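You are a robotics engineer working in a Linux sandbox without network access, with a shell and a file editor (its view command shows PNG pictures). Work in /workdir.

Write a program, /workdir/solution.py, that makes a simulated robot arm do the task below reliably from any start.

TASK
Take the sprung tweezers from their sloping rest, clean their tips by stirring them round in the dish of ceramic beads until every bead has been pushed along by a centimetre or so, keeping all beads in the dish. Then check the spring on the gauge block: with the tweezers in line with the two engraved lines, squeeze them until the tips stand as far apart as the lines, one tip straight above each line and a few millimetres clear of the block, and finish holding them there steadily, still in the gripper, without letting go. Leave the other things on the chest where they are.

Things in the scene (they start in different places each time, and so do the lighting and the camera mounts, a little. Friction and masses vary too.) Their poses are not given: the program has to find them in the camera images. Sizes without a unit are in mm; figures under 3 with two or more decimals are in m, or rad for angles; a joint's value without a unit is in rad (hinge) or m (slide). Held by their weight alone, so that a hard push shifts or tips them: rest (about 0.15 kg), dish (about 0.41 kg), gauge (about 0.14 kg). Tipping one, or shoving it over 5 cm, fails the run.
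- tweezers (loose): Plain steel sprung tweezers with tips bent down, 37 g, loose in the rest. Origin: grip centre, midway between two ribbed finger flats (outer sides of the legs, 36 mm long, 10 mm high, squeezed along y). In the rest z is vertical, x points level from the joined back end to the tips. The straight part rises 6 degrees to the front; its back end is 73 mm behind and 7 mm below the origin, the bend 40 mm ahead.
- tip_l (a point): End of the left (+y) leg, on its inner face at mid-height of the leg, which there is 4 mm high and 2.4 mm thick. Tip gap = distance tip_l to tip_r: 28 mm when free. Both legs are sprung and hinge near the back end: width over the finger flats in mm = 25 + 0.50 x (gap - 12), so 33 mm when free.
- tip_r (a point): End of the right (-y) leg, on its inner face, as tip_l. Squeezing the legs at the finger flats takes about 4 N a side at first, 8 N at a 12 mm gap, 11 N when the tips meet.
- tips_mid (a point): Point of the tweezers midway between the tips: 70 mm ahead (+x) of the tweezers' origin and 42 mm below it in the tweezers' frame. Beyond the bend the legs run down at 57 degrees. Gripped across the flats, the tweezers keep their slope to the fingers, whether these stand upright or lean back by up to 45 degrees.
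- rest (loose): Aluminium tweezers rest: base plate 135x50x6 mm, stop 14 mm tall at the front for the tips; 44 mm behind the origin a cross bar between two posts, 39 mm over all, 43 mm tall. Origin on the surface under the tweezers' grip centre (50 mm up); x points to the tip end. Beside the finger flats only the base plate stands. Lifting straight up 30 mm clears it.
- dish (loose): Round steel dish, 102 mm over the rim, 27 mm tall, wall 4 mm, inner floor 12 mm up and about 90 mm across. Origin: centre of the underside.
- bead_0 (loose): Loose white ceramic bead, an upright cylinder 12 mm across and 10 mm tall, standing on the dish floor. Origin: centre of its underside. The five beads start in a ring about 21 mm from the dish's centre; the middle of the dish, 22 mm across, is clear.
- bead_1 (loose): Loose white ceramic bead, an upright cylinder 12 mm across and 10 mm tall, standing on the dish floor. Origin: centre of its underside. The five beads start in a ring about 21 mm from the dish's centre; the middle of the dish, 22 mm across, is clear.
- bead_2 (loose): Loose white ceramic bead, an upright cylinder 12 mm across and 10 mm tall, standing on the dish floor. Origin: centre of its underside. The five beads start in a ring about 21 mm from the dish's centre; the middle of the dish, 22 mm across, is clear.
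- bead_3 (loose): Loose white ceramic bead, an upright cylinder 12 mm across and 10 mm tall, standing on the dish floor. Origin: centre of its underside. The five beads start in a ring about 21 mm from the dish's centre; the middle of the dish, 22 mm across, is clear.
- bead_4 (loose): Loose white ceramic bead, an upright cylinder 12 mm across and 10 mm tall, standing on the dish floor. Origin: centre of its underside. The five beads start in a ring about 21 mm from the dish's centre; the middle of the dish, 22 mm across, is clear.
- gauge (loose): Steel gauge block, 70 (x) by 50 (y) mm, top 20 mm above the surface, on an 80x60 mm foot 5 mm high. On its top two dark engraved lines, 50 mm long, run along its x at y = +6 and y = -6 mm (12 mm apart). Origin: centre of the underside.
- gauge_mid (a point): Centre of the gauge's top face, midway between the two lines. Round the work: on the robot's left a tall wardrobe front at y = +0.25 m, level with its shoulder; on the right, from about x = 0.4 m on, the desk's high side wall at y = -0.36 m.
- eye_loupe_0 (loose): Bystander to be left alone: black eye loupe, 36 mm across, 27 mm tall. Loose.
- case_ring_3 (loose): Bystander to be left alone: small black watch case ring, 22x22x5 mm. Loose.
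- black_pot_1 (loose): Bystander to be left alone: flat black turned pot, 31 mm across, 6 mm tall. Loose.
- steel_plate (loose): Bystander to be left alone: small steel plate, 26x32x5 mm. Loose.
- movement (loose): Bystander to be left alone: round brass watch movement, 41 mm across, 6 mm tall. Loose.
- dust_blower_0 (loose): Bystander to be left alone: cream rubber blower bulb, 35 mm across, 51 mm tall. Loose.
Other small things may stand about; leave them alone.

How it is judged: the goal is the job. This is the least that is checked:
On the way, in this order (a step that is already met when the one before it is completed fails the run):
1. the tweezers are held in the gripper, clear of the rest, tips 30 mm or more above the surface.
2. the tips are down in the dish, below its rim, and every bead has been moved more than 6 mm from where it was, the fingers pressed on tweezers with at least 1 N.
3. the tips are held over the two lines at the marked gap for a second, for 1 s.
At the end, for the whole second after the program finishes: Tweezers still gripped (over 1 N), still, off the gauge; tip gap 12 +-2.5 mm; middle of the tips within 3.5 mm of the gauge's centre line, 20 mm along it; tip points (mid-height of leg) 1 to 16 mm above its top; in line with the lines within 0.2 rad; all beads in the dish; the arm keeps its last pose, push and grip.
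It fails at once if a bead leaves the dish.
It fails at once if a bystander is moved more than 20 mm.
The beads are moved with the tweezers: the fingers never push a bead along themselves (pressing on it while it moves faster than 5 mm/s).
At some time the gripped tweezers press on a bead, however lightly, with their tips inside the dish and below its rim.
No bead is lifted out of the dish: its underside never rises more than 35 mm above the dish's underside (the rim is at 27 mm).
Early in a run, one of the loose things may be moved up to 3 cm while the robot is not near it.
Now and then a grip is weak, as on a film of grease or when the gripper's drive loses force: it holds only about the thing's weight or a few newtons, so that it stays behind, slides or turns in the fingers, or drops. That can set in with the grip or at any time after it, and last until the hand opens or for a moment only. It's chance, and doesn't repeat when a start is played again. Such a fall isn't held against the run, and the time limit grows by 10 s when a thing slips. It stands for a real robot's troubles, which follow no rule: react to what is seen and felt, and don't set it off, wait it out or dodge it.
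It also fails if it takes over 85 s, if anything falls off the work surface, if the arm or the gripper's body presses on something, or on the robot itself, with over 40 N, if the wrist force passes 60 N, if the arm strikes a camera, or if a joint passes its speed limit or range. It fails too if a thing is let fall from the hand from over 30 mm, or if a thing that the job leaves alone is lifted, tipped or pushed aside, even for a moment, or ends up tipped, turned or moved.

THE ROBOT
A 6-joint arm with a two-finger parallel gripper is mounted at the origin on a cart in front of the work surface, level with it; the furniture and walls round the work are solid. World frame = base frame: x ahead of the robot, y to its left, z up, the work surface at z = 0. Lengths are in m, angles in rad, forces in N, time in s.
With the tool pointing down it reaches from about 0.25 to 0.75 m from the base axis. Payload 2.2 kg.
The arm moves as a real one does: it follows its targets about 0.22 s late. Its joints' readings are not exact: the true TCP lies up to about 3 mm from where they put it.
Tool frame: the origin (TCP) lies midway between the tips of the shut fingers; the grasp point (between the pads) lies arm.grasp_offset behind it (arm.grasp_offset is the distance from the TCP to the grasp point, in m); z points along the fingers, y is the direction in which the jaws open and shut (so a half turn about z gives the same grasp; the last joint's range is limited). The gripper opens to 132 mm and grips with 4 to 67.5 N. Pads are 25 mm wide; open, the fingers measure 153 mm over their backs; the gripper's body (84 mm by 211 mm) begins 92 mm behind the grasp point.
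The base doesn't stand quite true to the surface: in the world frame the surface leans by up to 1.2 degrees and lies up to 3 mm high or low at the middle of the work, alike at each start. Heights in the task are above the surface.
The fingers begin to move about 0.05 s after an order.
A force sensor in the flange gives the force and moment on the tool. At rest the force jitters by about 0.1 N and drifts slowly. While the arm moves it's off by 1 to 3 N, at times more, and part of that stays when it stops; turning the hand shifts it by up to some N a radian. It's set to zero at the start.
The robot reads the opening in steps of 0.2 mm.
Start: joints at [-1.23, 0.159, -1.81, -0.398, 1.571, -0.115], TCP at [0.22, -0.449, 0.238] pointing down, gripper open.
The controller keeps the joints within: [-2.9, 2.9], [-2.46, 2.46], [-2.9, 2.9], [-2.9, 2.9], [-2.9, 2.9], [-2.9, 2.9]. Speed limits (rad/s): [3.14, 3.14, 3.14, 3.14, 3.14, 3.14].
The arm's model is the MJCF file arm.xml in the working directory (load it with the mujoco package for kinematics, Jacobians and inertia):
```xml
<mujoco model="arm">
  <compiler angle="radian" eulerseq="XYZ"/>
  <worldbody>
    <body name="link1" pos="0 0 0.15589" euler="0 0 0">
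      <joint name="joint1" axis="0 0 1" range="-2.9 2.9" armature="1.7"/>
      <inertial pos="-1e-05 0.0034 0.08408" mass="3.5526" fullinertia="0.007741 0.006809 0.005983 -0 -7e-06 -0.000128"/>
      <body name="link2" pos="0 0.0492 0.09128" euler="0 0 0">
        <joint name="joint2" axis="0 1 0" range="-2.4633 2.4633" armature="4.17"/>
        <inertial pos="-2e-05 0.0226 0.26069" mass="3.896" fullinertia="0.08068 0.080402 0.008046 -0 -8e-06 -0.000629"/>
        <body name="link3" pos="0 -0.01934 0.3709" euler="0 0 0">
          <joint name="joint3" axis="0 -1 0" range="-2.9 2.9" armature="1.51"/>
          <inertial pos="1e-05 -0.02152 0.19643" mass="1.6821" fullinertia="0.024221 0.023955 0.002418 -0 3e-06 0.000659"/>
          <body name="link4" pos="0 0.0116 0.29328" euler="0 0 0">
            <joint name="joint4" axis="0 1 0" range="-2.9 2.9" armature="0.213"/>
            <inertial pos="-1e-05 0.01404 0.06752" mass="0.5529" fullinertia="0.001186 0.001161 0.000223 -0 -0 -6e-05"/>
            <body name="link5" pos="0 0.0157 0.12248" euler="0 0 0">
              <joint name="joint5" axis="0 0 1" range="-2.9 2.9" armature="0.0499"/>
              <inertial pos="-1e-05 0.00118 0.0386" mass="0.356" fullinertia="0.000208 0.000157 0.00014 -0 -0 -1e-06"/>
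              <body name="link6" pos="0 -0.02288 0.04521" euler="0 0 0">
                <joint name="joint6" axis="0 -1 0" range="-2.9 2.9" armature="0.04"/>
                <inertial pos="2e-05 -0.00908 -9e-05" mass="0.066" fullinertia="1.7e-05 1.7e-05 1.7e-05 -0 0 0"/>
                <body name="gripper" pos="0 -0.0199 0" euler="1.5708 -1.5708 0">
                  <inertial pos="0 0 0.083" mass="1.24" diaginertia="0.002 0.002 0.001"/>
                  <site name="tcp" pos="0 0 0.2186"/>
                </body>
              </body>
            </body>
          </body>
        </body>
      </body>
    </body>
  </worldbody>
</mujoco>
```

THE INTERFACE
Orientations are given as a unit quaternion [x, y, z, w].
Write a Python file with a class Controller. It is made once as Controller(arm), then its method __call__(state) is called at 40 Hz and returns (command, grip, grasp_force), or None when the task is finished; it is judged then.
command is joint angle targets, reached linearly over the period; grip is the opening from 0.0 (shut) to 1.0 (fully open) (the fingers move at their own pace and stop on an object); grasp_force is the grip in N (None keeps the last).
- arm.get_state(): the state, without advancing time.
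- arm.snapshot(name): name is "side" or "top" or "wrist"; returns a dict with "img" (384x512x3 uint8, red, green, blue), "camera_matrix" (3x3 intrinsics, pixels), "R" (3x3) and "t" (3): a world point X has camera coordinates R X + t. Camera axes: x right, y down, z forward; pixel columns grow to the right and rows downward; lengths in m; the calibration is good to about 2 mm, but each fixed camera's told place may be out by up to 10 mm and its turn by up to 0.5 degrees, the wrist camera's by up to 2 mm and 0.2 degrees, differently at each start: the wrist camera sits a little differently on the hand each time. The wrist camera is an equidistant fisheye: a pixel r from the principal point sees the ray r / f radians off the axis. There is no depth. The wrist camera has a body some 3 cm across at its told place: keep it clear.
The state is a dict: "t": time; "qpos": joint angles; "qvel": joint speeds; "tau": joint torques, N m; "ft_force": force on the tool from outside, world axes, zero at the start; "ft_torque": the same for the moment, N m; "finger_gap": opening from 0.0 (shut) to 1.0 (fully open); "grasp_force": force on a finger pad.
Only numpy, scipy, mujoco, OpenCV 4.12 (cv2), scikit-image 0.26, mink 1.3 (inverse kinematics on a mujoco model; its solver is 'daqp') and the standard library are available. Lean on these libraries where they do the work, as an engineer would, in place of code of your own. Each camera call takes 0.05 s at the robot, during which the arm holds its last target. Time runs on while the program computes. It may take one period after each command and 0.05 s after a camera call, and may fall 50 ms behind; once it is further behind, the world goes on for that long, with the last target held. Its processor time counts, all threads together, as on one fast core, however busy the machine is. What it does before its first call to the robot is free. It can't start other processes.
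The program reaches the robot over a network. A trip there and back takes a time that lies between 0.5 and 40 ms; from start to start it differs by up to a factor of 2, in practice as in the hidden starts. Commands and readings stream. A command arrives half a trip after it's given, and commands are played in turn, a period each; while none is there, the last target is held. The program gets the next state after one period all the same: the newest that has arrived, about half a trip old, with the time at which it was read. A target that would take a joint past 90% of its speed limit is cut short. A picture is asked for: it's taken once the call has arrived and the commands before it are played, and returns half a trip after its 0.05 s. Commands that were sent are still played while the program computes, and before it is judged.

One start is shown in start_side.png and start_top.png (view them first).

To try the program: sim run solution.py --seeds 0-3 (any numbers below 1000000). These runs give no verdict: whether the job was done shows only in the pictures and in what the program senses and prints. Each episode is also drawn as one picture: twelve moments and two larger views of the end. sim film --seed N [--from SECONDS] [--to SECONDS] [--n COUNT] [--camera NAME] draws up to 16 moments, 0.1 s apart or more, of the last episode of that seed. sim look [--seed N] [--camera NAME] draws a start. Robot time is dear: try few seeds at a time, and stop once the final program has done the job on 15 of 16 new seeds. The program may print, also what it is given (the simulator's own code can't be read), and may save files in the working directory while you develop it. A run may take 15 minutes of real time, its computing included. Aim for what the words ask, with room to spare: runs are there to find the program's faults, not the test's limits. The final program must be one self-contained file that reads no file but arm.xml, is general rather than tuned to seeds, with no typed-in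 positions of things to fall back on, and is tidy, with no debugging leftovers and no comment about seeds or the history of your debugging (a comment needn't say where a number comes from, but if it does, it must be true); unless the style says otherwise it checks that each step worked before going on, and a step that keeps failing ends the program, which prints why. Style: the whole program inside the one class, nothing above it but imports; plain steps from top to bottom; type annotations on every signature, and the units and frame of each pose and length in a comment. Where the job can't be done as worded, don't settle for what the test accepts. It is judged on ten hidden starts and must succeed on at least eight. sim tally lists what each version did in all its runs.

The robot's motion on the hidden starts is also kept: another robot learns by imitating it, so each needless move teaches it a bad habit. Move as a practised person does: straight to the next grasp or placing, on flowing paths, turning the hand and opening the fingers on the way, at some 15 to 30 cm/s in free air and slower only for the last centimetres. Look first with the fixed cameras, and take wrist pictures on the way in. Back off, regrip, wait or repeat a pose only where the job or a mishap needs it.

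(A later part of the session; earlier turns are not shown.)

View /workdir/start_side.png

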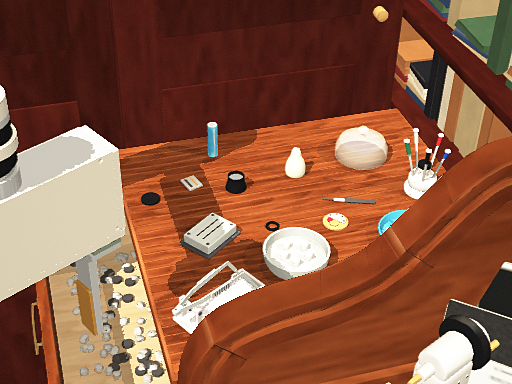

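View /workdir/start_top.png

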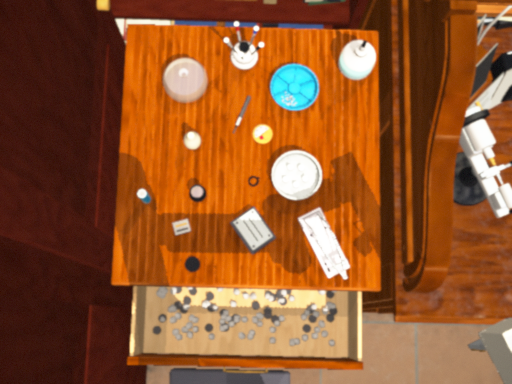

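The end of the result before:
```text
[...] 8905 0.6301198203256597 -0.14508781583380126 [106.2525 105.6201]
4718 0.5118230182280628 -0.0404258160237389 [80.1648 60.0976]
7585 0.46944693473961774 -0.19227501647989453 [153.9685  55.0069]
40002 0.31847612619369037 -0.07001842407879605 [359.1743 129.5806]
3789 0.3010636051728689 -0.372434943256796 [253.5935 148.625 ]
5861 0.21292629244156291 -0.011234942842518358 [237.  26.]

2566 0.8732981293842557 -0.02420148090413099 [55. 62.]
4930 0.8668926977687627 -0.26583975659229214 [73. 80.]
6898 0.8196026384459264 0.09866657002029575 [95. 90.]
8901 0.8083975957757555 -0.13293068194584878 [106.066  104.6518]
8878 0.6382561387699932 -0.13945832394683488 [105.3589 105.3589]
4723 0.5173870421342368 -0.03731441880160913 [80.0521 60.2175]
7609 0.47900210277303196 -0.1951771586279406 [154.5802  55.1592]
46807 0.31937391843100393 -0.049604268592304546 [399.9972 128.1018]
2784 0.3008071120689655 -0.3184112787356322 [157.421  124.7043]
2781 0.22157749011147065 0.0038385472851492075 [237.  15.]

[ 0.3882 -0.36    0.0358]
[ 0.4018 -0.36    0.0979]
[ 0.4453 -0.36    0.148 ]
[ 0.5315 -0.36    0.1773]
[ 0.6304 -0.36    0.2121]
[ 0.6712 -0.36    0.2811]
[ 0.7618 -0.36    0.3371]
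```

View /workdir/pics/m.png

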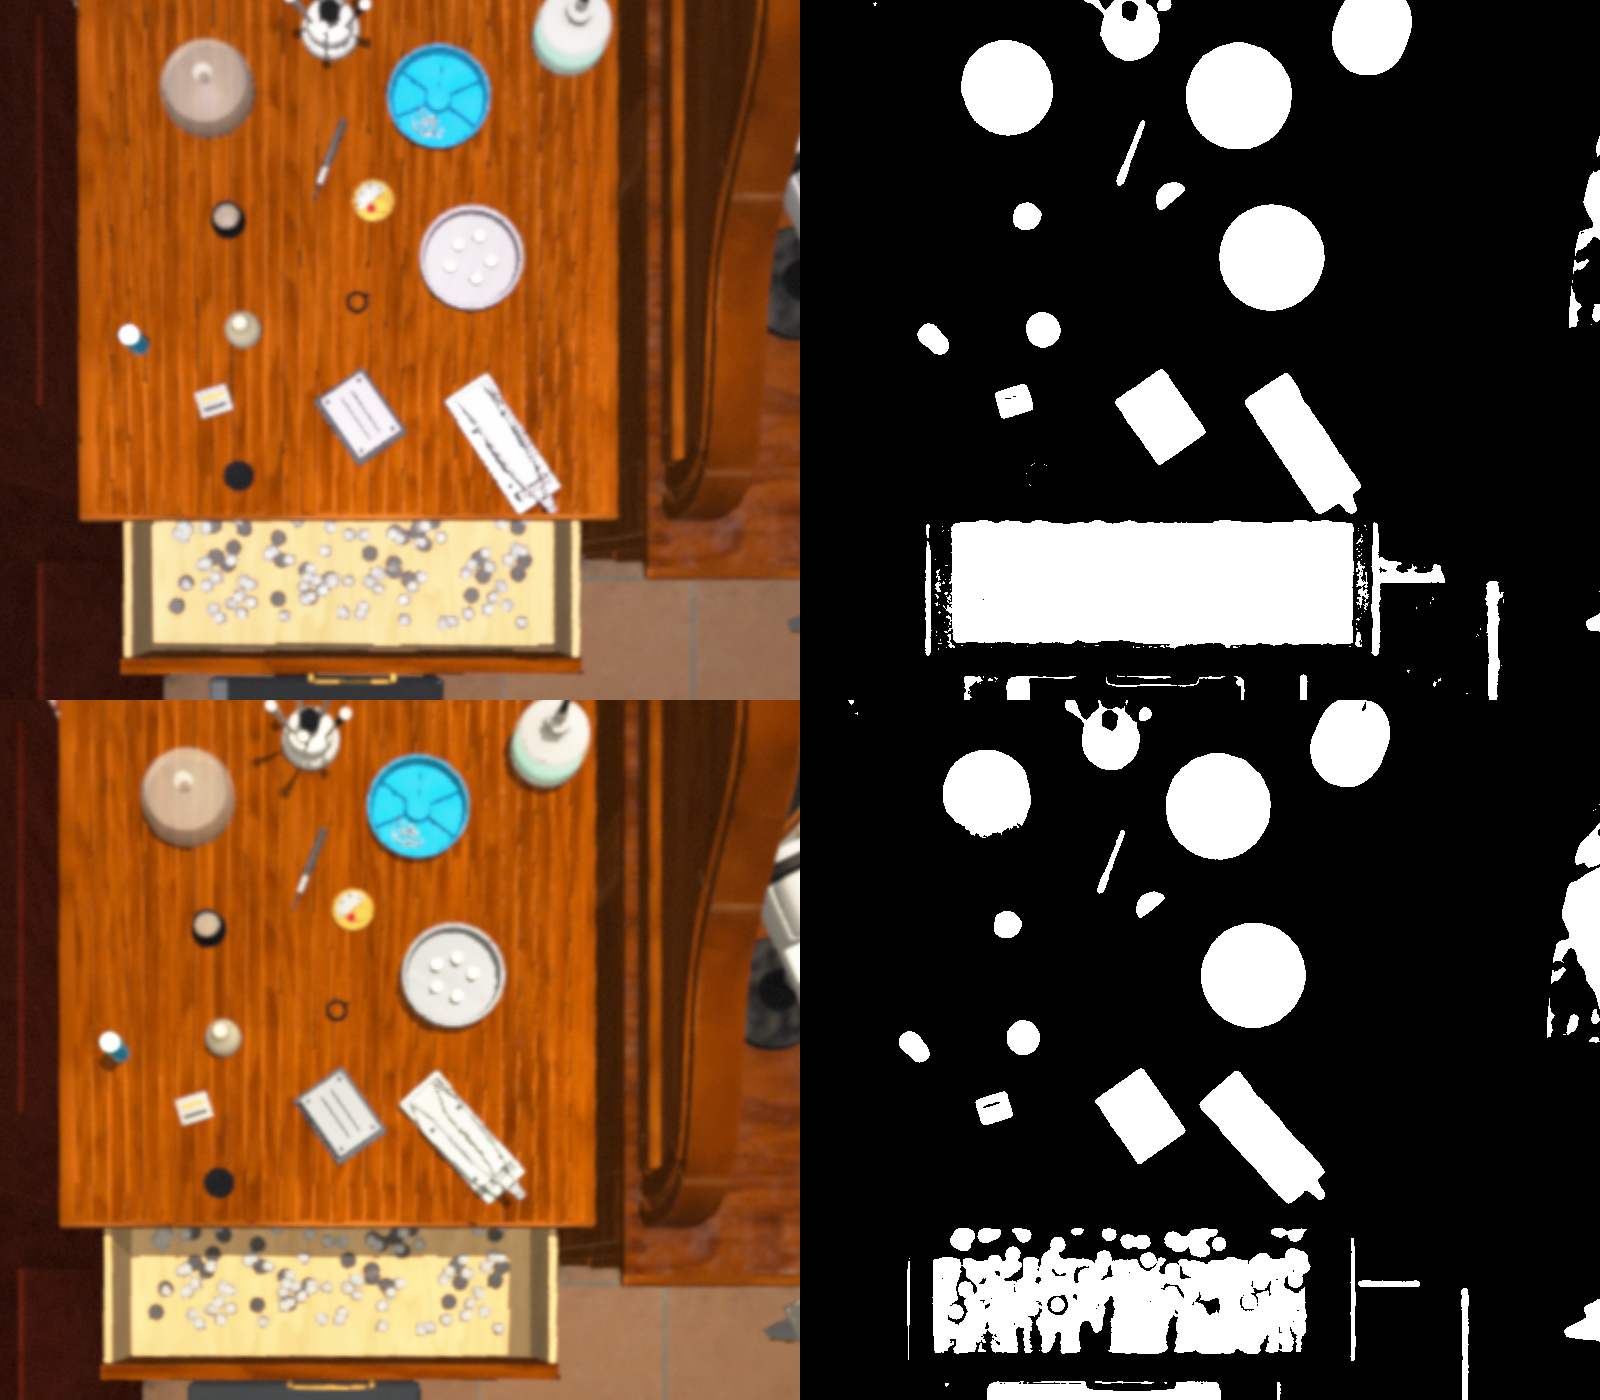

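```bash
cd /workdir; cat > dev/explore.py <<'E'
import numpy as np, pickle, time, mujoco, cv2
from scipy.spatial.transform import Rotation as Rot
class Controller:
    def __init__(s, arm):
        s.arm=arm; s.m=mujoco.MjModel.from_xml_path('arm.xml'); s.d=mujoco.MjData(s.m)
        s.g=s.job(); s.log=[]; s.pics=[]; s.strokes=[]; s.grip=1.; s.force=20.
    def __call__(s, st):
        s.st=st
        try: r=next(s.g)
        except StopIteration:
            pickle.dump((s.log,s.pics),open(f'/workdir/data/ex_{time.time_ns()}.pkl','wb')); return None
        s.log.append((st,r,s.pose.copy())); return r
    def fk(s,q):
        s.d.qpos[:]=q; mujoco.mj_kinematics(s.m,s.d); mujoco.mj_comPos(s.m,s.d)
        return s.d.site_xpos[0].copy(), s.d.site_xmat[0].reshape(3,3).copy()
    def ik(s,p):
        R=Rot.from_euler('ZY',p[3:5]).as_matrix()@np.diag([1,-1,-1]); x=p[:3]+R[:,2]*0.0115
        q=s.q.copy(); J=np.zeros((6,6))
        for _ in range(3):
            a,b=s.fk(q); mujoco.mj_jacSite(s.m,s.d,J[:3],J[3:],0)
            q+=np.linalg.solve(J,np.r_[x-a,Rot.from_matrix(R@b.T).as_rotvec()])
        return q
    def go(s,p,T):
        p=np.array(p,float); s.strokes.append([0,T,p-s.goal]); s.goal=p
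    def run(s,T):
        for _ in range(round(T*40)):
            p=s.goal.copy()
            for k in s.strokes:
                k[0]+=.025; u=min(k[0]/k[1],1); p-=k[2]*(1-u**3*(10-15*u+6*u*u))
            s.pose=p; s.q=s.ik(p); yield s.q,s.grip,s.force
    def snap(s,n='wrist'):
        c=s.arm.snapshot(n); c['state']=s.arm.get_state(); c['name']=n; c['k']=len(s.log); s.pics.append(c); return c
    def job(s):
        s.q=np.array(s.st['qpos']); a,R=s.fk(s.q); s.goal=np.r_[a-R[:,2]*.0115,np.arctan2(R[1,0],R[0,0]),0]
        c=s.snap('top')
        X,Y=np.meshgrid(np.arange(.2,.9,.002),np.arange(-.4,.3,.002))
        P=np.stack([X,Y,0*X+0.01],-1)@c['R'].T+c['t'];uv=(P/P[...,2:])@c['camera_matrix'].T
        f=cv2.remap(c['img'],uv[...,0].astype('f4'),uv[...,1].astype('f4'),1).astype(float)
        mk=((f[...,2]>0.72*f[...,0])&(f[...,0]>.7*f[...,2])&(f.max(-1)>60)).astype('u1')
        n,l=cv2.connectedComponents(mk); best={}
        for i in range(1,n):
            (u,v),(w,h),an=cv2.minAreaRect(cv2.findNonZero((l==i).astype('u1')))
            if w<h: w,h,an=h,w,an+90
            an=(np.radians(an)+np.pi/2)%np.pi-np.pi/2
            for k,(W,H) in dict(rest=(154,54),dish=(104,104),gauge=(80,60)).items():
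                e=abs(2*w-W)+abs(2*h-H)
                if e<best.get(k,[99])[0]: best[k]=(e,.2+u*.002,-.4+v*.002,an)
        print(best)
        _,x,y,a=best['rest']; s.grip=.5
        s.go([x-.1,y,.2,a-.5,0],1.4); yield from s.run(.6)
        s.go([x,y,.15,a,0],1.2); yield from s.run(.8); s.snap()
        yield from s.run(.3); s.snap(); yield from s.run(.8); s.snap()
        s.go([x,y,.09,a,0],.6); yield from s.run(.5); s.snap(); yield from s.run(.7); s.snap()
        _,x,y,_=best['dish']
        s.go([x-.07*np.cos(a),y-.07*np.sin(a),.11,a,0],1.2); yield from s.run(1.8); s.snap()
        s.go([x-.05*np.cos(a),y-.05*np.sin(a),.085,a,.35],1.); yield from s.run(1.6); s.snap()
        _,x,y,a=best['gauge']
        s.go([x-.07*np.cos(a),y-.07*np.sin(a),.11,a,0],1.2); yield from s.run(1.8); s.snap()
        s.go([x-.07*np.cos(a),y-.07*np.sin(a),.075,a,0],.6); yield from s.run(1.2); s.snap()
E
sim run dev/explore.py --seeds 3-4
cat > dev/sheet.py <<'E'
import pickle,sys,cv2,numpy as np
L,P=pickle.load(open(sys.argv[1],'rb'))[:2]
im=[p['img'] for p in P if p['name']=='wrist']
if len(sys.argv)>2: im=im[int(sys.argv[2]):int(sys.argv[3])]
while len(im)%3: im.append(im[0]*0)
cv2.imwrite('pics/m.png',np.vstack([np.hstack(im[i:i+3]) for i in range(0,len(im),3)])[...,::-1])
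E
python dev/sheet.py $(ls data/ex_* | head -1)
```

View /workdir/pics/m.png

```text
seed 3: ran (12.17 s)
  peaks (forces smoothed over 0.04 s; joint_speed as a share of its limit): {'wrist_N': 1.29, 'joint_speed': 0.45}
  printed:
    {'rest': (2.260364532470703, 0.44966098022460943, -0.20628147888183596, np.float64(0.5734405011894044)), 'gauge': (3.3120498657226562, 0.4834562072753906, -0.0599363708496094, np.float64(0.6022873294849247)), 'dish': (2.0, 0.642, -0.171, np.float64(0.0))}
seed 4: ran (12.2 s)
  peaks (forces smoothed over 0.04 s; joint_speed as a share of its limit): {'wrist_N': 1.32, 'joint_speed': 0.44}
  printed:
    {'gauge': (5.207847595214844, 0.49484613037109376, -0.050769256591796874, np.float64(0.588002532871903)), 'rest': (4.816608428955078, 0.4701484375, -0.18694314575195314, np.float64(0.3657472922558771)), 'dish': (6.0, 0.637, -0.14800000000000002, np.float64(0.0))}
seed 3 drawn, picture: /workdir/pics/film_6_3.png
seed 4 drawn, picture: /workdir/pics/film_6_4.png
2 run
```

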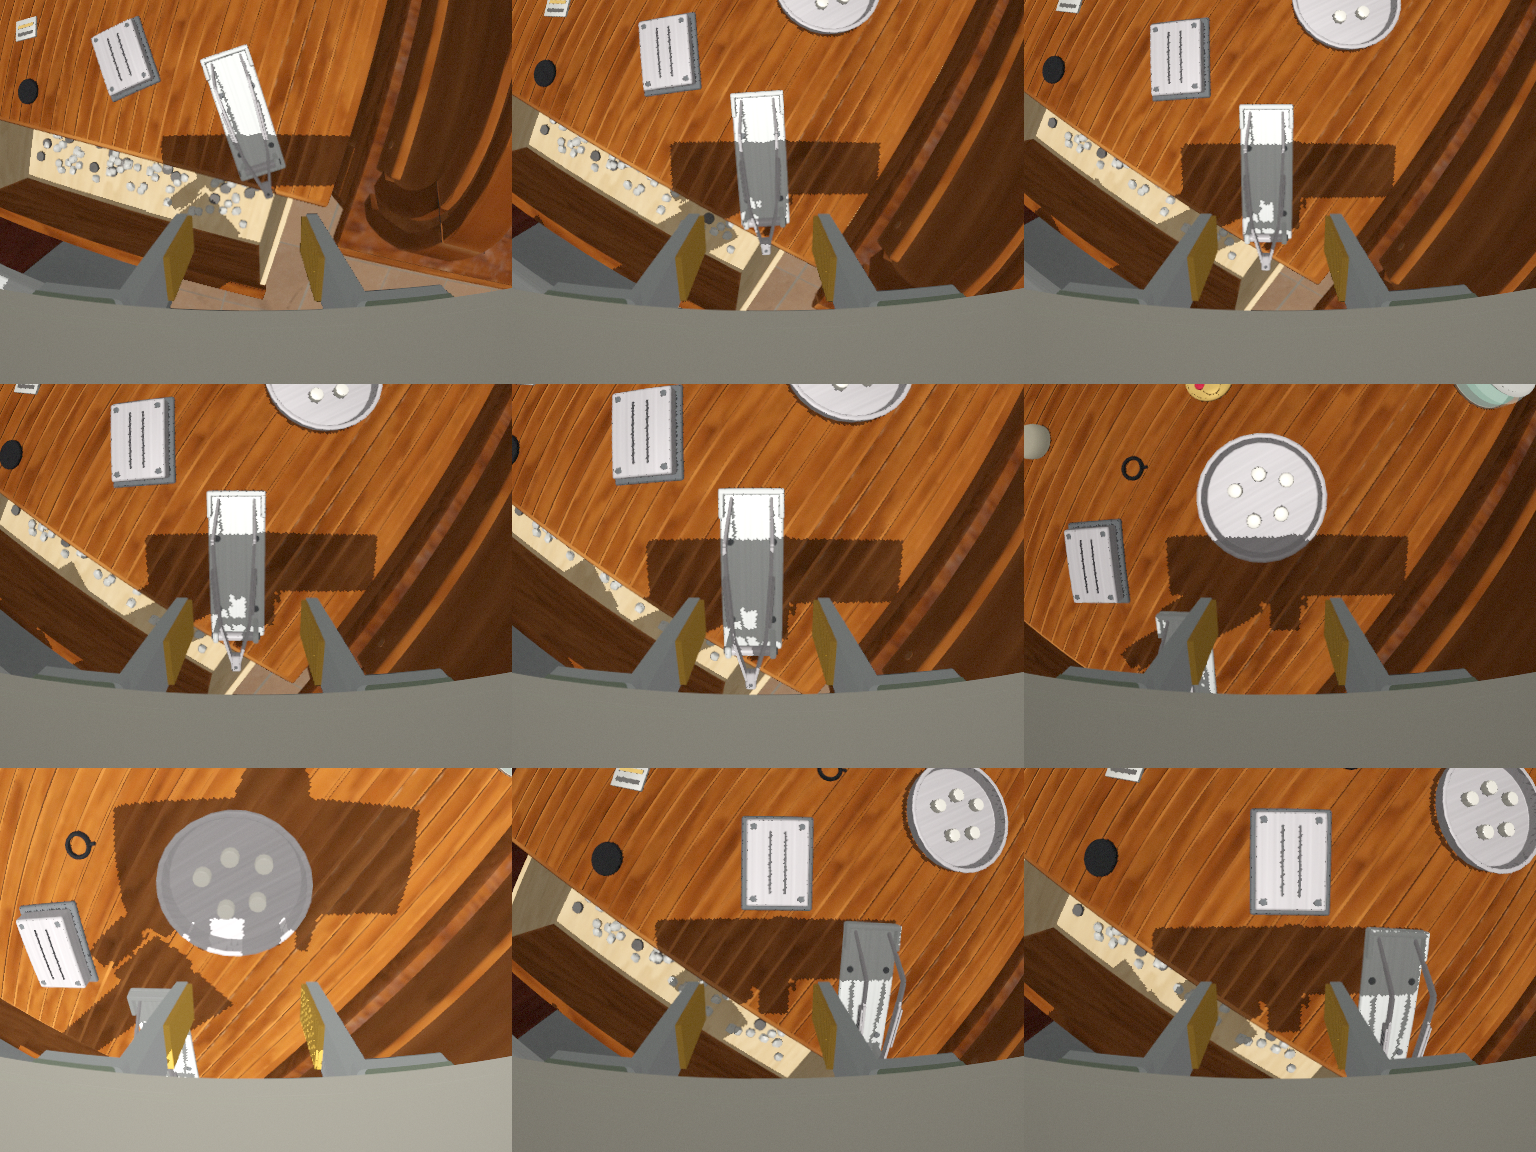

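```bash
cd /workdir; cat > dev/z.py <<'E'
import pickle,glob,cv2,numpy as np
np.set_printoptions(precision=4,suppress=True,linewidth=160)
rows=[]
for f in sorted(glob.glob('data/ex_*')):
    L,P=pickle.load(open(f,'rb'))
    rows.append(np.hstack([cv2.resize(P[i]['img'][y:y+220,x:x+w],None,fx=4,fy=4,interpolation=cv2.INTER_NEAREST) for i,y,x,w in((5,90,185,110),(6,20,165,150),(9,20,205,130))]))
cv2.imwrite('pics/m.png',np.vstack(rows)[...,::-1])
t=np.array([l[0]['t'] for l in L]);q=np.array([l[0]['qpos'] for l in L]);c=np.array([l[1][0] for l in L])
print(np.diff(t)[50:100]); print(q[-1]-c[-1])
for i in range(150,260,4): print(round(t[i],3),(q[i]-c[i]),L[i][0]['ft_force'],L[i][0]['finger_gap'])
print([round(l[0]['finger_gap'],3) for l in L[:30]])
for p in P: print(p['k'],p['state']['t'],t[min(p['k']-1,len(t)-1)],-p['R'].T@p['t'])
E
python dev/z.py
```

View /workdir/pics/m.png

View /workdir/pics/film_6_4.png

```text
[0.025  0.025  0.025  0.025  0.025  0.025  0.1083 0.025  0.025  0.025  0.025  0.025  0.025  0.025  0.025  0.025  0.025  0.025  0.1083 0.025  0.025  0.025
 0.025  0.025  0.025  0.025  0.025  0.025  0.025  0.025  0.025  0.025  0.025  0.025  0.025  0.025  0.025  0.025  0.025  0.025  0.025  0.025  0.025  0.025
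 0.025  0.025  0.025  0.025  0.025  0.025 ]
[-0.0001 -0.0007  0.0002  0.0004 -0.0001  0.    ]
4.233 [-0.0002 -0.0005 -0.0005 -0.0005  0.     -0.0003] [ 6.3252 -1.3005  0.3281] 0.49959202175883954
4.333 [-0.0029 -0.0028 -0.008  -0.0055  0.     -0.0029] [ 6.3754 -0.9164  0.0756] 0.49959202175883954
4.433 [-0.0097 -0.0088 -0.0275 -0.0185 -0.     -0.0098] [ 6.1743 -2.0297  0.4623] 0.49959202175883954
4.533 [-0.0184 -0.0179 -0.0595 -0.04   -0.     -0.0207] [ 5.827  -1.0913 -0.6157] 0.49959202175883954
4.633 [-0.0274 -0.0284 -0.0886 -0.0582 -0.     -0.0286] [ 6.4225 -1.1393 -0.1005] 0.49959202175883954
4.733 [-0.0343 -0.0385 -0.112  -0.0731 -0.     -0.0349] [ 6.6473 -1.8758  0.1946] 0.49959202175883954
4.833 [-0.0377 -0.0462 -0.1296 -0.0838  0.     -0.0385] [ 6.6139 -0.8387  1.3225] 0.49959202175883954
4.933 [-0.0373 -0.0496 -0.1362 -0.0869  0.     -0.0382] [ 5.0075 -1.1763  0.1053] 0.49959202175883954
5.033 [-0.0332 -0.0478 -0.1287 -0.0815  0.     -0.0343] [ 5.5155 -0.8426 -0.4314] 0.49959202175883954
5.133 [-0.0263 -0.0405 -0.1078 -0.0683  0.     -0.0277] [ 6.557  -0.1096  0.1611] 0.49959202175883954
5.233 [-0.0181 -0.0292 -0.0778 -0.0498  0.     -0.0198] [ 6.9963 -1.7998 -1.329 ] 0.49959202175883954
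5.333 [-0.0101 -0.017  -0.0463 -0.0306  0.     -0.0121] [ 6.7797 -1.8064  0.0682] 0.49959202175883954
5.433 [-0.0046 -0.008  -0.0231 -0.0158  0.     -0.0062] [ 5.658  -0.5274 -0.3841] 0.49959202175883954
5.533 [-0.0019 -0.0035 -0.0108 -0.0075  0.     -0.003 ] [ 6.3652 -1.4121 -0.6177] 0.49959202175883954
5.633 [-0.0008 -0.0016 -0.0052 -0.0035  0.     -0.0014] [ 6.2746 -0.9421 -0.0379] 0.49959202175883954
5.733 [-0.0004 -0.0008 -0.0026 -0.0016  0.     -0.0007] [ 6.2242 -1.4645 -0.2103] 0.49959202175883954
5.833 [-0.0003 -0.0004 -0.0013 -0.0007  0.     -0.0003] [ 6.0626 -1.3367  0.0899] 0.49959202175883954
5.933 [-0.0002 -0.0002 -0.0007 -0.0004  0.     -0.0002] [ 5.772  -1.0586 -0.0073] 0.49959202175883954
6.117 [-0.0006 -0.0006 -0.0016 -0.0019  0.0009 -0.0005] [ 5.6725 -1.091  -0.3065] 0.49959202175883954
6.217 [-0.005  -0.0058 -0.0145 -0.0189  0.0097 -0.005 ] [ 6.1663 -1.128   0.0145] 0.49959202175883954
6.317 [-0.0152 -0.0187 -0.0454 -0.0586  0.0301 -0.0155] [ 5.5134 -1.6247  0.1791] 0.49959202175883954
6.417 [-0.0284 -0.0378 -0.0886 -0.1126  0.0545 -0.0299] [ 6.0708 -1.909   0.0308] 0.49959202175883954
6.517 [-0.04   -0.0594 -0.1334 -0.1664  0.0764 -0.0446] [ 5.9184 -0.8678  0.3306] 0.49959202175883954
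6.617 [-0.0464 -0.0782 -0.1684 -0.2054  0.0887 -0.0554] [ 5.6931 -0.9842  0.0323] 0.49959202175883954
6.717 [-0.046  -0.088  -0.1829 -0.2181  0.0884 -0.059 ] [ 5.9155 -0.915  -0.3115] 0.49959202175883954
6.817 [-0.0393 -0.0841 -0.1702 -0.1992  0.0763 -0.054 ] [ 6.5358 -0.2879 -1.116 ] 0.49959202175883954
6.917 [-0.0285 -0.0662 -0.132  -0.1527  0.0563 -0.0414] [ 7.0026 -0.3608  0.4248] 0.49959202175883954
7.017 [-0.0167 -0.0408 -0.081  -0.0939  0.0343 -0.0256] [ 7.761  -0.7181 -0.0764] 0.49959202175883954
[1.001, 1.001, 1.001, 1.001, 0.985, 0.954, 0.914, 0.868, 0.819, 0.769, 0.716, 0.665, 0.612, 0.567, 0.539, 0.523, 0.514, 0.507, 0.504, 0.503, 0.501, 0.501, 0.501, 0.5, 0.5, 0.5, 0.5, 0.5, 0.5, 0.5]
0 0.0667 10.7917 [ 0.3178 -0.041   1.3412]
56 1.55 1.4417 [ 0.4877 -0.2015  0.3661]
68 1.9333 1.825 [ 0.5313 -0.1694  0.3446]
100 2.8167 2.7083 [ 0.5452 -0.1651  0.3362]
120 3.4 3.2917 [ 0.5472 -0.1662  0.3088]
148 4.1833 4.075 [ 0.5453 -0.1652  0.2765]
220 6.0667 5.9583 [ 0.6466 -0.1513  0.2961]
284 7.7417 7.6417 [ 0.7205 -0.123   0.2333]
356 9.6167 9.5167 [ 0.5054 -0.0518  0.296 ]
404 10.8917 10.7917 [ 0.505  -0.0519  0.2614]
```

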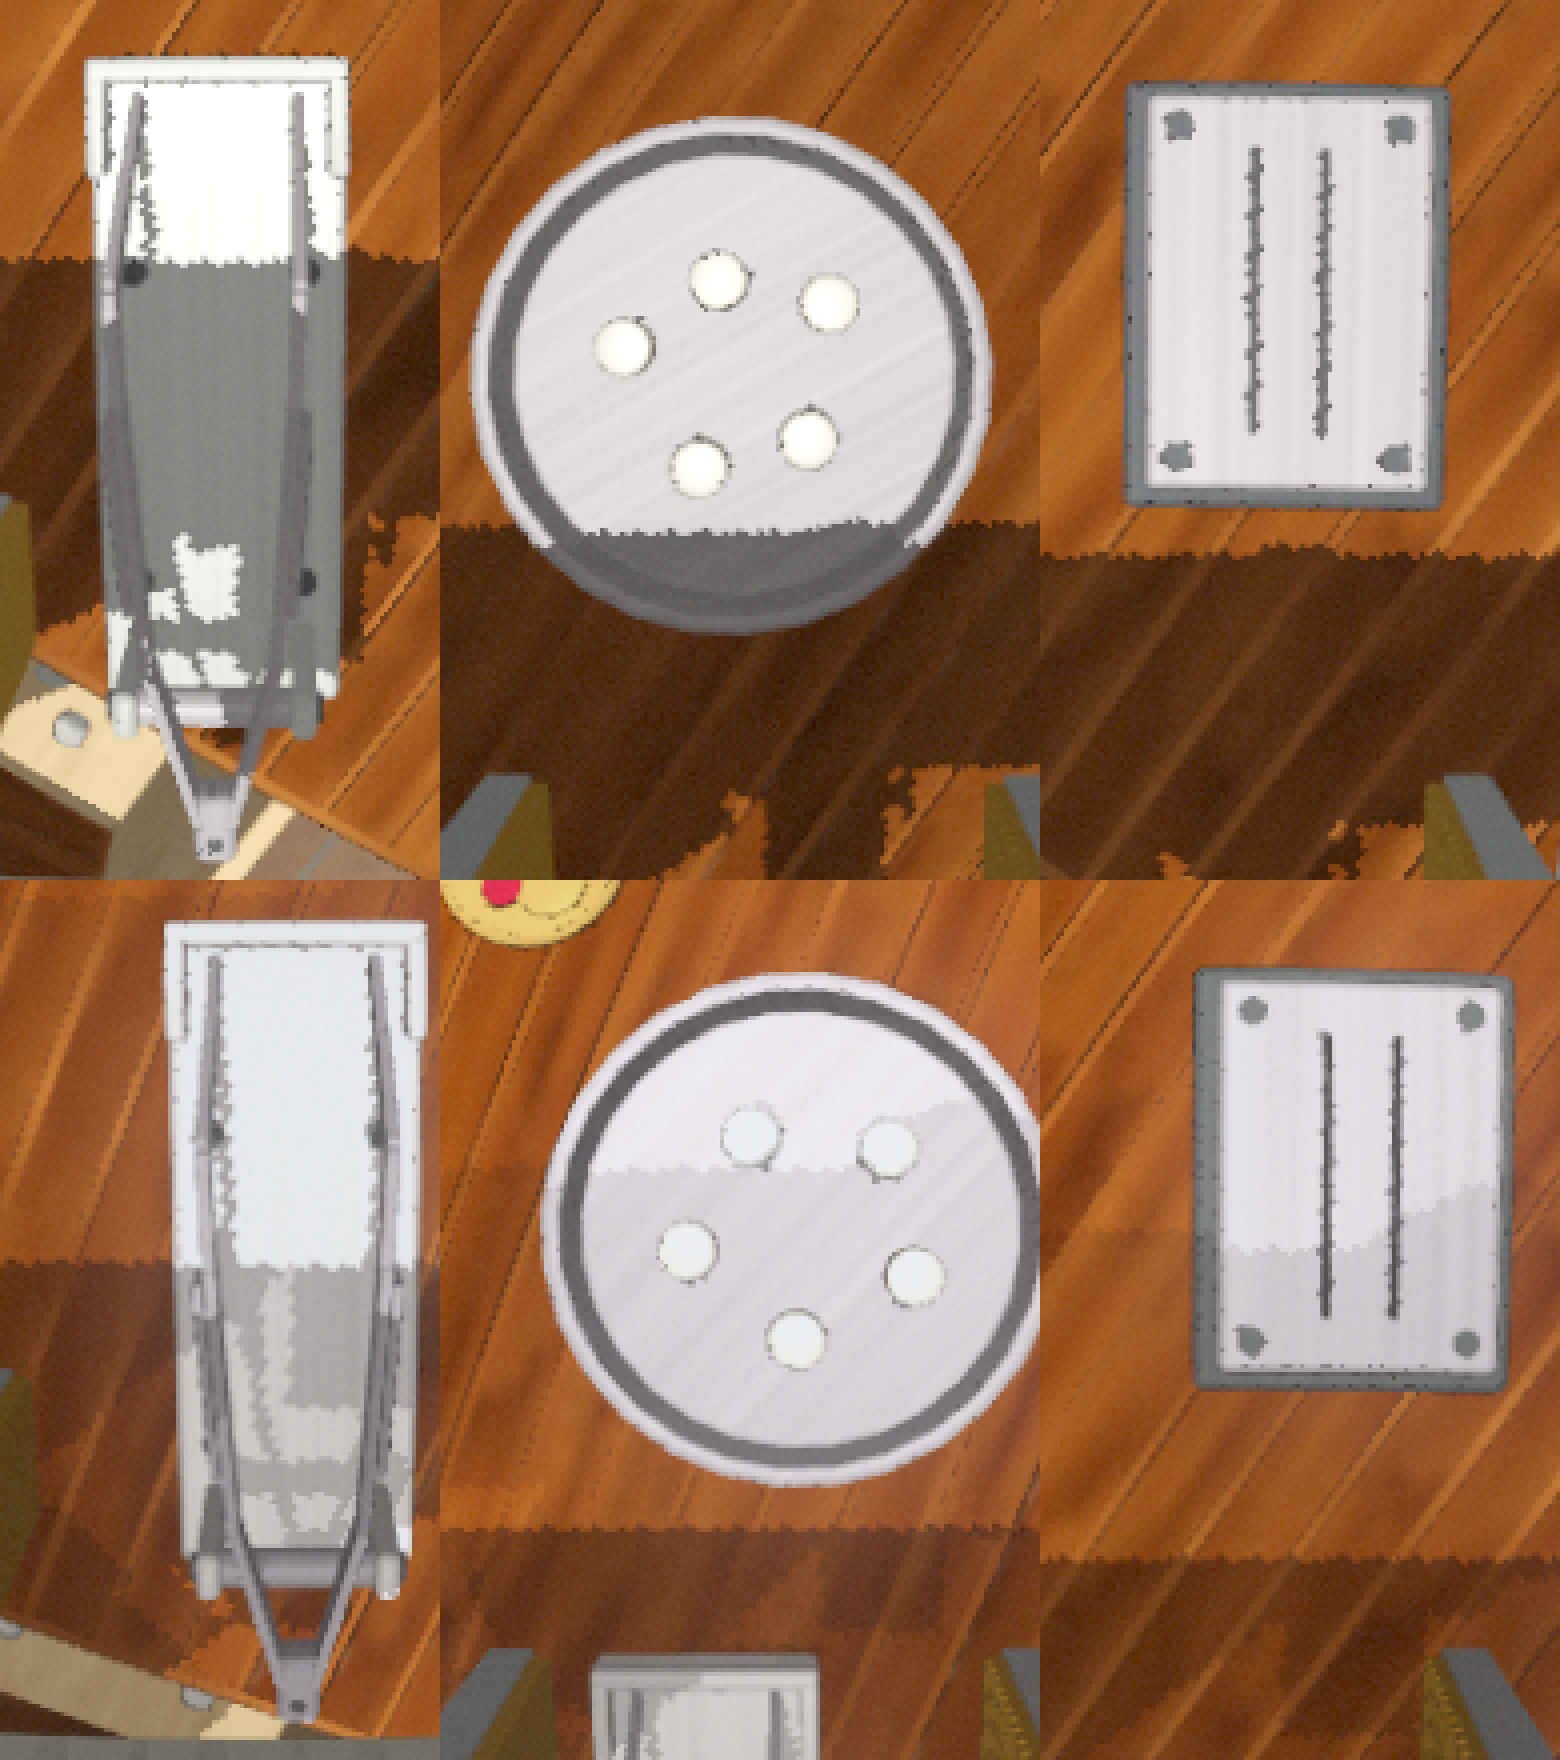

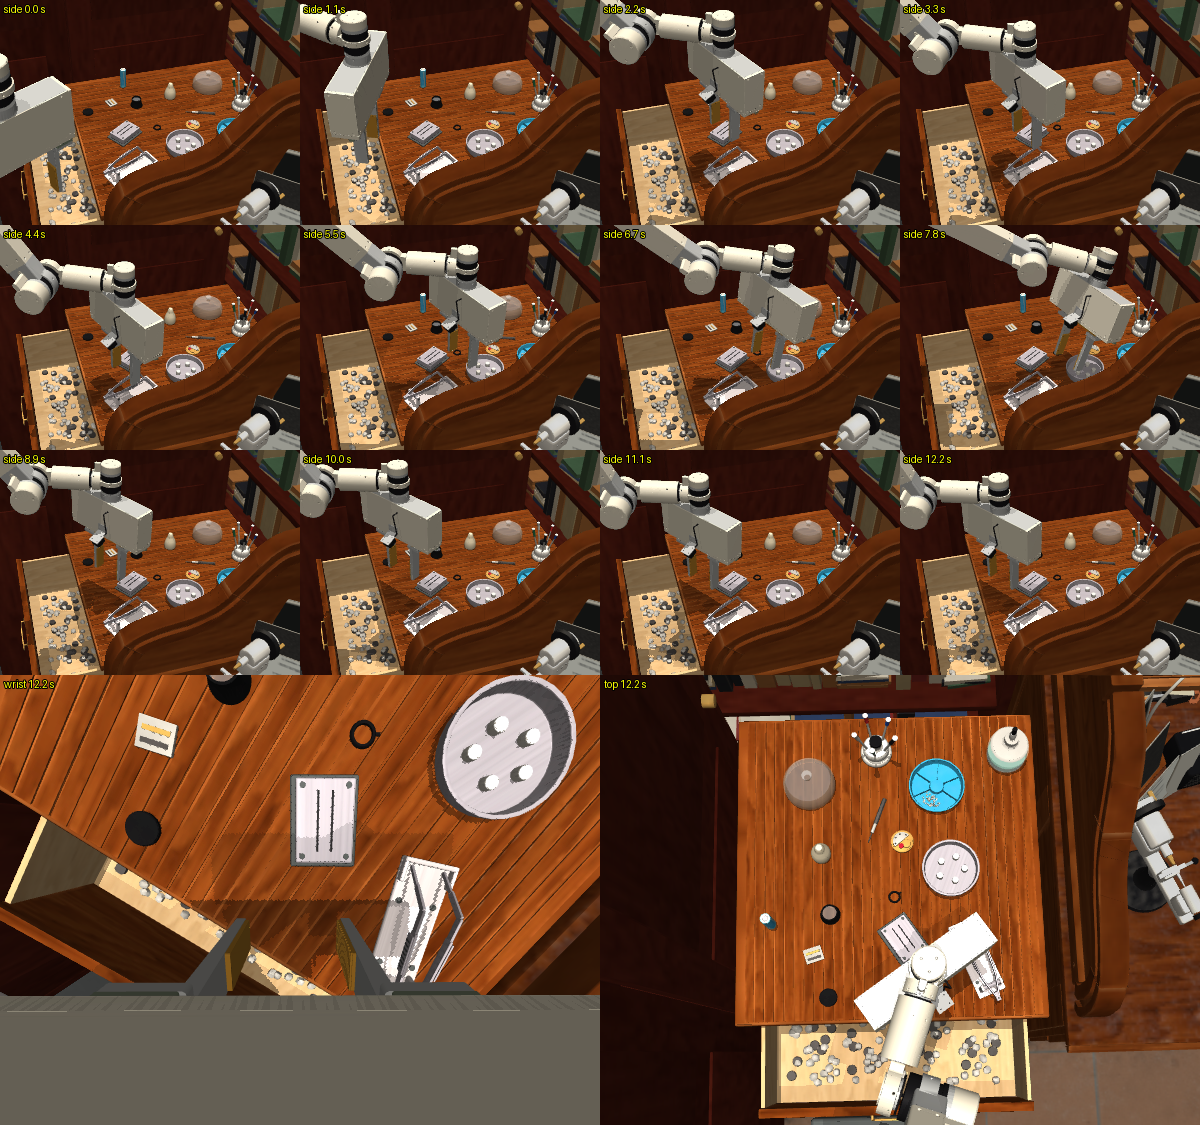

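```bash
cd /workdir; cat > dev/v.py <<'E'
import pickle,glob,cv2,numpy as np,time
from scipy.spatial.transform import Rotation as Rot
from scipy.optimize import least_squares
np.set_printoptions(precision=2,suppress=True,linewidth=160)
def proj(c,X):
    P=X@c['R'].T+c['t'];K=c['camera_matrix']
    if c['name']=='wrist':
        r=np.hypot(P[...,0],P[...,1])+1e-12; s=np.arctan2(r,P[...,2])/r
    else: s=1/P[...,2]
    return P[...,:2]*s[...,None]*K[0,0]+K[:2,2]
def ray(c,uv):
    K=c['camera_matrix'];d=(np.array(uv,float)-K[:2,2])/K[0,0];r=np.linalg.norm(d)
    v=np.r_[d/r*np.sin(r),np.cos(r)] if c['name']=='wrist' else np.r_[d,1]
    return -c['R'].T@c['t'],c['R'].T@v
def samp(img,uv): return cv2.remap(img,uv[...,0].astype('f4'),uv[...,1].astype('f4'),1)
def box(x0,x1,w,z0,z1): return np.array([[x,y,z] for x in(x0,x1) for y in(-w/2,w/2) for z in(z0,z1)])/1000
a=np.linspace(0,2*np.pi,48,endpoint=False)
def ring(r,z): return np.c_[r*np.cos(a),r*np.sin(a),z+0*a]/1000
M=dict(rest=box(-56,79,50,0,6),gauge=np.r_[box(-40,40,60,0,5),box(-35,35,50,5,20)],dish=np.r_[ring(51,27),ring(49,0)])
def place(p,X):
    return X@Rot.from_rotvec([0,0,p[3]]).as_matrix().T+p[:3]
def edges(c,name,p,reach):
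    V=M[name];P=place(p,V)@c['R'].T+c['t']
    h=cv2.convexHull((P[:,:2]/P[:,2:]).astype('f4'),returnPoints=False).ravel()
    A=V[np.r_[h,h[0]]];s=np.r_[0,np.cumsum(np.linalg.norm(np.diff(A,axis=0),axis=1))]
    u=np.arange(0.001,s[-1]-.001,.0025)
    X,X2=[np.stack([np.interp(w,s,A[:,i]) for i in range(3)],1) for w in(u,u+1e-4)]
    if name=='rest':
        X,X2=[w[(X[:,0]<.055)] for w in (X,X2)]
        y=np.arange(-.022,.0221,.002);F=np.c_[0*y+.079,y,0*y+.014]
        C=-c['R'].T@c['t']
        if (C-p[:3])@[np.cos(p[3]),np.sin(p[3]),0]>.079: F[:,2]=0
        X=np.r_[X,F];X2=np.r_[X2,F+[0,1e-4,0]]
    uv=proj(c,place(p,X));t=proj(c,place(p,X2))-uv;n=np.c_[t[:,1],-t[:,0]];n/=np.linalg.norm(n,axis=1)[:,None]
    n*=np.sign(((uv-uv.mean(0))*n).sum(1))[:,None]
    o=np.arange(-reach-2,reach+2.1,.5)
    pr=samp(c['img'].astype('f4'),uv[:,None]+o[None,:,None]*n[:,None])
    w=pr[...,0]-pr[...,2]; ratio=w/(pr[...,0]+5)
    step=np.clip((ratio[:,6:]-.3)*5,0,1)*np.clip((.35-ratio[:,:-6])*5,0,1)*(ratio[:,5:-1]-ratio[:,1:-5])
    k=(step*(1-.3*np.abs(o[3:-3])/reach)).argmax(1);ok=step.max(1)>.15
    i=np.arange(len(X))[:,None]; idx=np.clip(k[:,None]+3+np.arange(-4,5),0,len(o)-1)
    g=np.maximum(np.diff(w[i,idx],axis=1),0)**2
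    off=(g*(o[idx][:,1:]-.25)).sum(1)/(g.sum(1)+1e-9)
    return X[ok],n[ok],(uv+off[:,None]*n)[ok],ok.mean()
def fit(c,name,p):
    for reach in(14,6,3):
        X,n,e,fr=edges(c,name,p,reach)
        p0=p.copy()
        r=least_squares(lambda q:np.r_[((proj(c,place(q,X))-e)*n).sum(1),(q-p0)*[1,1,20,.1]],p,loss='cauchy',f_scale=reach/6,x_scale=[1e-3,1e-3,1e-3,.01],max_nfev=8)
        p=r.x
    return p,np.median(abs(r.fun)),fr,(c,X,n,e)
def find(c,name,cen,R):
    g=np.arange(-R,R,.002);X,Y=np.meshgrid(cen[0]+g,cen[1]+g)
    f=samp(c['img'],proj(c,np.stack([X,Y,0*X+dict(rest=.006,dish=.025,gauge=.01)[name]],-1))).astype('f4')
    mk=((f[...,2]>0.72*f[...,0])&(f[...,0]>.7*f[...,2])&(f.max(-1)>40)).astype('f4')*2-1
    t=np.arange(-45,46)*2.;U,V=np.meshgrid(t,t);best=[-9]
    for an in ([0] if name=='dish' else np.radians(np.arange(-90,90,5))):
        x=U*np.cos(an)+V*np.sin(an);y=V*np.cos(an)-U*np.sin(an)
        d=np.hypot(x,y)-51 if name=='dish' else np.maximum(abs(x)-40,abs(y)-30) if name=='gauge' else np.maximum(abs(x-11.5)-67.5,abs(y)-25)
        i=(d<0)&(d>-10);o=(d>0)&(d<10);T=(i/i.sum()-o/o.sum()).astype('f4')/2
        _,s,_,(u,v)=cv2.minMaxLoc(cv2.matchTemplate(mk,T,cv2.TM_CCORR))
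        if s>best[0]: best=[s,np.array([X[v+45,u+45],Y[v+45,u+45],0,an])]
    return best
if __name__=='__main__':
  for f in sorted(glob.glob('data/ex_*')):
    L,P=pickle.load(open(f,'rb'))
    for name,ids in dict(rest=[1,2,3,4,5],dish=[6,7,8,9],gauge=[1,2,3,4,5,6,7,8,9]).items():
        s,p0=find(P[0],name,(.55,-.05),.4);print(name,s,p0*1000);obs=[]
        for i in ids:
            t=time.process_time();s,p=find(P[i],name,p0,.14);t1=time.process_time()
            p,r,fr,o=fit(P[i],name,p);obs.append(o);print('  ',i,round(s,2),p*1000,round(r,2),round(fr,2),round(t1-t,3),round(time.process_time()-t1,3))
        r=least_squares(lambda q:np.concatenate([((proj(c,place(q,X))-e)*n).sum(1)+q[4] for c,X,n,e in obs]),np.r_[p,0],loss='cauchy',f_scale=.5,x_scale=[1e-3,1e-3,1e-3,.01,1])
        print('  joint',r.x*1000,np.median(abs(r.fun)))
E
OMP_NUM_THREADS=1 python dev/v.py
```

```text
rest 0.8496946096420288 [ 448.   -208.      0.    610.87]
   1 0.85 [ 445.41 -203.27    1.3   570.25] 0.1 0.98 0.025 0.008
   2 0.85 [ 445.74 -202.71    4.93  572.22] 0.14 0.98 0.025 0.007
   3 0.83 [ 446.15 -202.34    4.33  571.93] 0.11 0.95 0.026 0.008
   4 0.82 [ 446.36 -202.28    3.01  570.67] 0.11 0.94 0.026 0.007
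   5 0.78 [ 446.43 -202.23    1.72  571.28] 0.1 0.86 0.026 0.007
  joint [ 445.71 -202.53   -1.82  571.57  437.86] 0.18225751147992625
dish 0.9386977553367615 [ 640. -170.    0.    0.]
   6 0.95 [ 638.2  -164.83    0.77   24.31] 0.12 1.0 0.003 0.006
   7 0.92 [ 637.91 -165.17    1.06    8.61] 0.25 1.0 0.002 0.007
   8 0.79 [ 642.57 -171.55   -6.91    7.77] 0.55 0.82 0.002 0.007
   9 0.64 [ 644.18 -172.9    -7.11   22.81] 0.51 0.55 0.002 0.007
  joint [ 638.3  -165.01    2.58    6.54 -510.26] 0.4912837142123377
gauge 0.8787374496459961 [484.   -60.     0.   610.87]
   1 0.92 [484.83 -53.48  -4.5  594.87] 0.17 1.0 0.026 0.006
   2 0.89 [505.53 -62.16  -3.44 594.01] 0.14 1.0 0.025 0.005
   3 0.91 [505.47 -62.06  -3.16 594.92] 0.16 1.0 0.025 0.005
   4 0.91 [505.58 -61.8   -3.42 595.43] 0.23 1.0 0.025 0.006
   5 0.91 [505.72 -61.7   -3.08 594.  ] 0.21 0.99 0.025 0.006
   6 0.84 [503.87 -59.9   -3.   591.48] 0.32 0.99 0.026 0.006
   7 0.71 [500.72 -60.23  -4.53 591.21] 0.22 1.0 0.025 0.006
   8 0.88 [505.06 -63.5   -0.91 592.8 ] 0.06 1.0 0.025 0.006
   9 0.87 [505.24 -63.46  -1.02 593.15] 0.07 1.0 0.026 0.006
  joint [ 505.62  -63.11    0.38  594.1  -382.75] 0.38247316486455357
rest 0.878699779510498 [ 466.   -188.      0.    349.07]
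   1 0.9 [ 475.23 -196.41   -1.57  372.07] 0.1 0.97 0.026 0.006
   2 0.9 [ 475.46 -195.85    1.43  373.14] 0.14 0.98 0.026 0.007
   3 0.88 [ 475.74 -195.59    1.18  373.31] 0.12 0.96 0.026 0.007
   4 0.87 [ 475.88 -195.54   -0.2   372.44] 0.09 0.93 0.025 0.007
   5 0.86 [ 476.06 -195.47   -1.28  372.04] 0.09 0.86 0.025 0.006
  joint [ 475.49 -195.83   -5.29  373.    449.11] 0.17308730032263508
dish 0.962684154510498 [ 634. -146.    0.    0.]
   6 0.96 [ 644.35 -152.26   -1.62    7.82] 0.14 1.0 0.002 0.005
   7 0.93 [ 643.3  -152.74   -1.21  -26.24] 0.19 1.0 0.002 0.005
   8 0.77 [ 649.65 -158.32   -9.86   20.73] 0.45 0.81 0.002 0.007
   9 0.64 [ 650.28 -159.07   -9.33   25.88] 0.44 0.65 0.002 0.007
  joint [ 644.2  -152.43    1.46   -7.95 -873.36] 0.3928237192698995
gauge 0.8313869833946228 [494.   -52.     0.   610.87]
   1 0.89 [504.9  -55.51  -7.   585.73] 0.12 1.0 0.024 0.005
   2 0.88 [504.63 -55.72  -5.74 586.18] 0.21 1.0 0.024 0.005
   3 0.87 [522.72 -64.65  -5.18 584.07] 0.18 0.99 0.024 0.005
   4 0.88 [522.82 -64.4   -5.27 585.22] 0.25 0.99 0.024 0.005
   5 0.87 [522.87 -64.27  -5.24 585.71] 0.25 0.99 0.024 0.006
   6 0.8 [521.56 -63.33  -5.16 582.07] 0.27 0.97 0.024 0.006
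   7 0.75 [517.73 -63.75  -6.44 583.3 ] 0.17 1.0 0.024 0.005
   8 0.84 [522.88 -65.69  -3.51 583.26] 0.08 1.0 0.024 0.005
   9 0.84 [522.97 -65.54  -3.16 583.14] 0.06 1.0 0.024 0.005
  joint [ 522.93  -65.54   -1.09  583.46 -446.29] 0.39917729316131756
```

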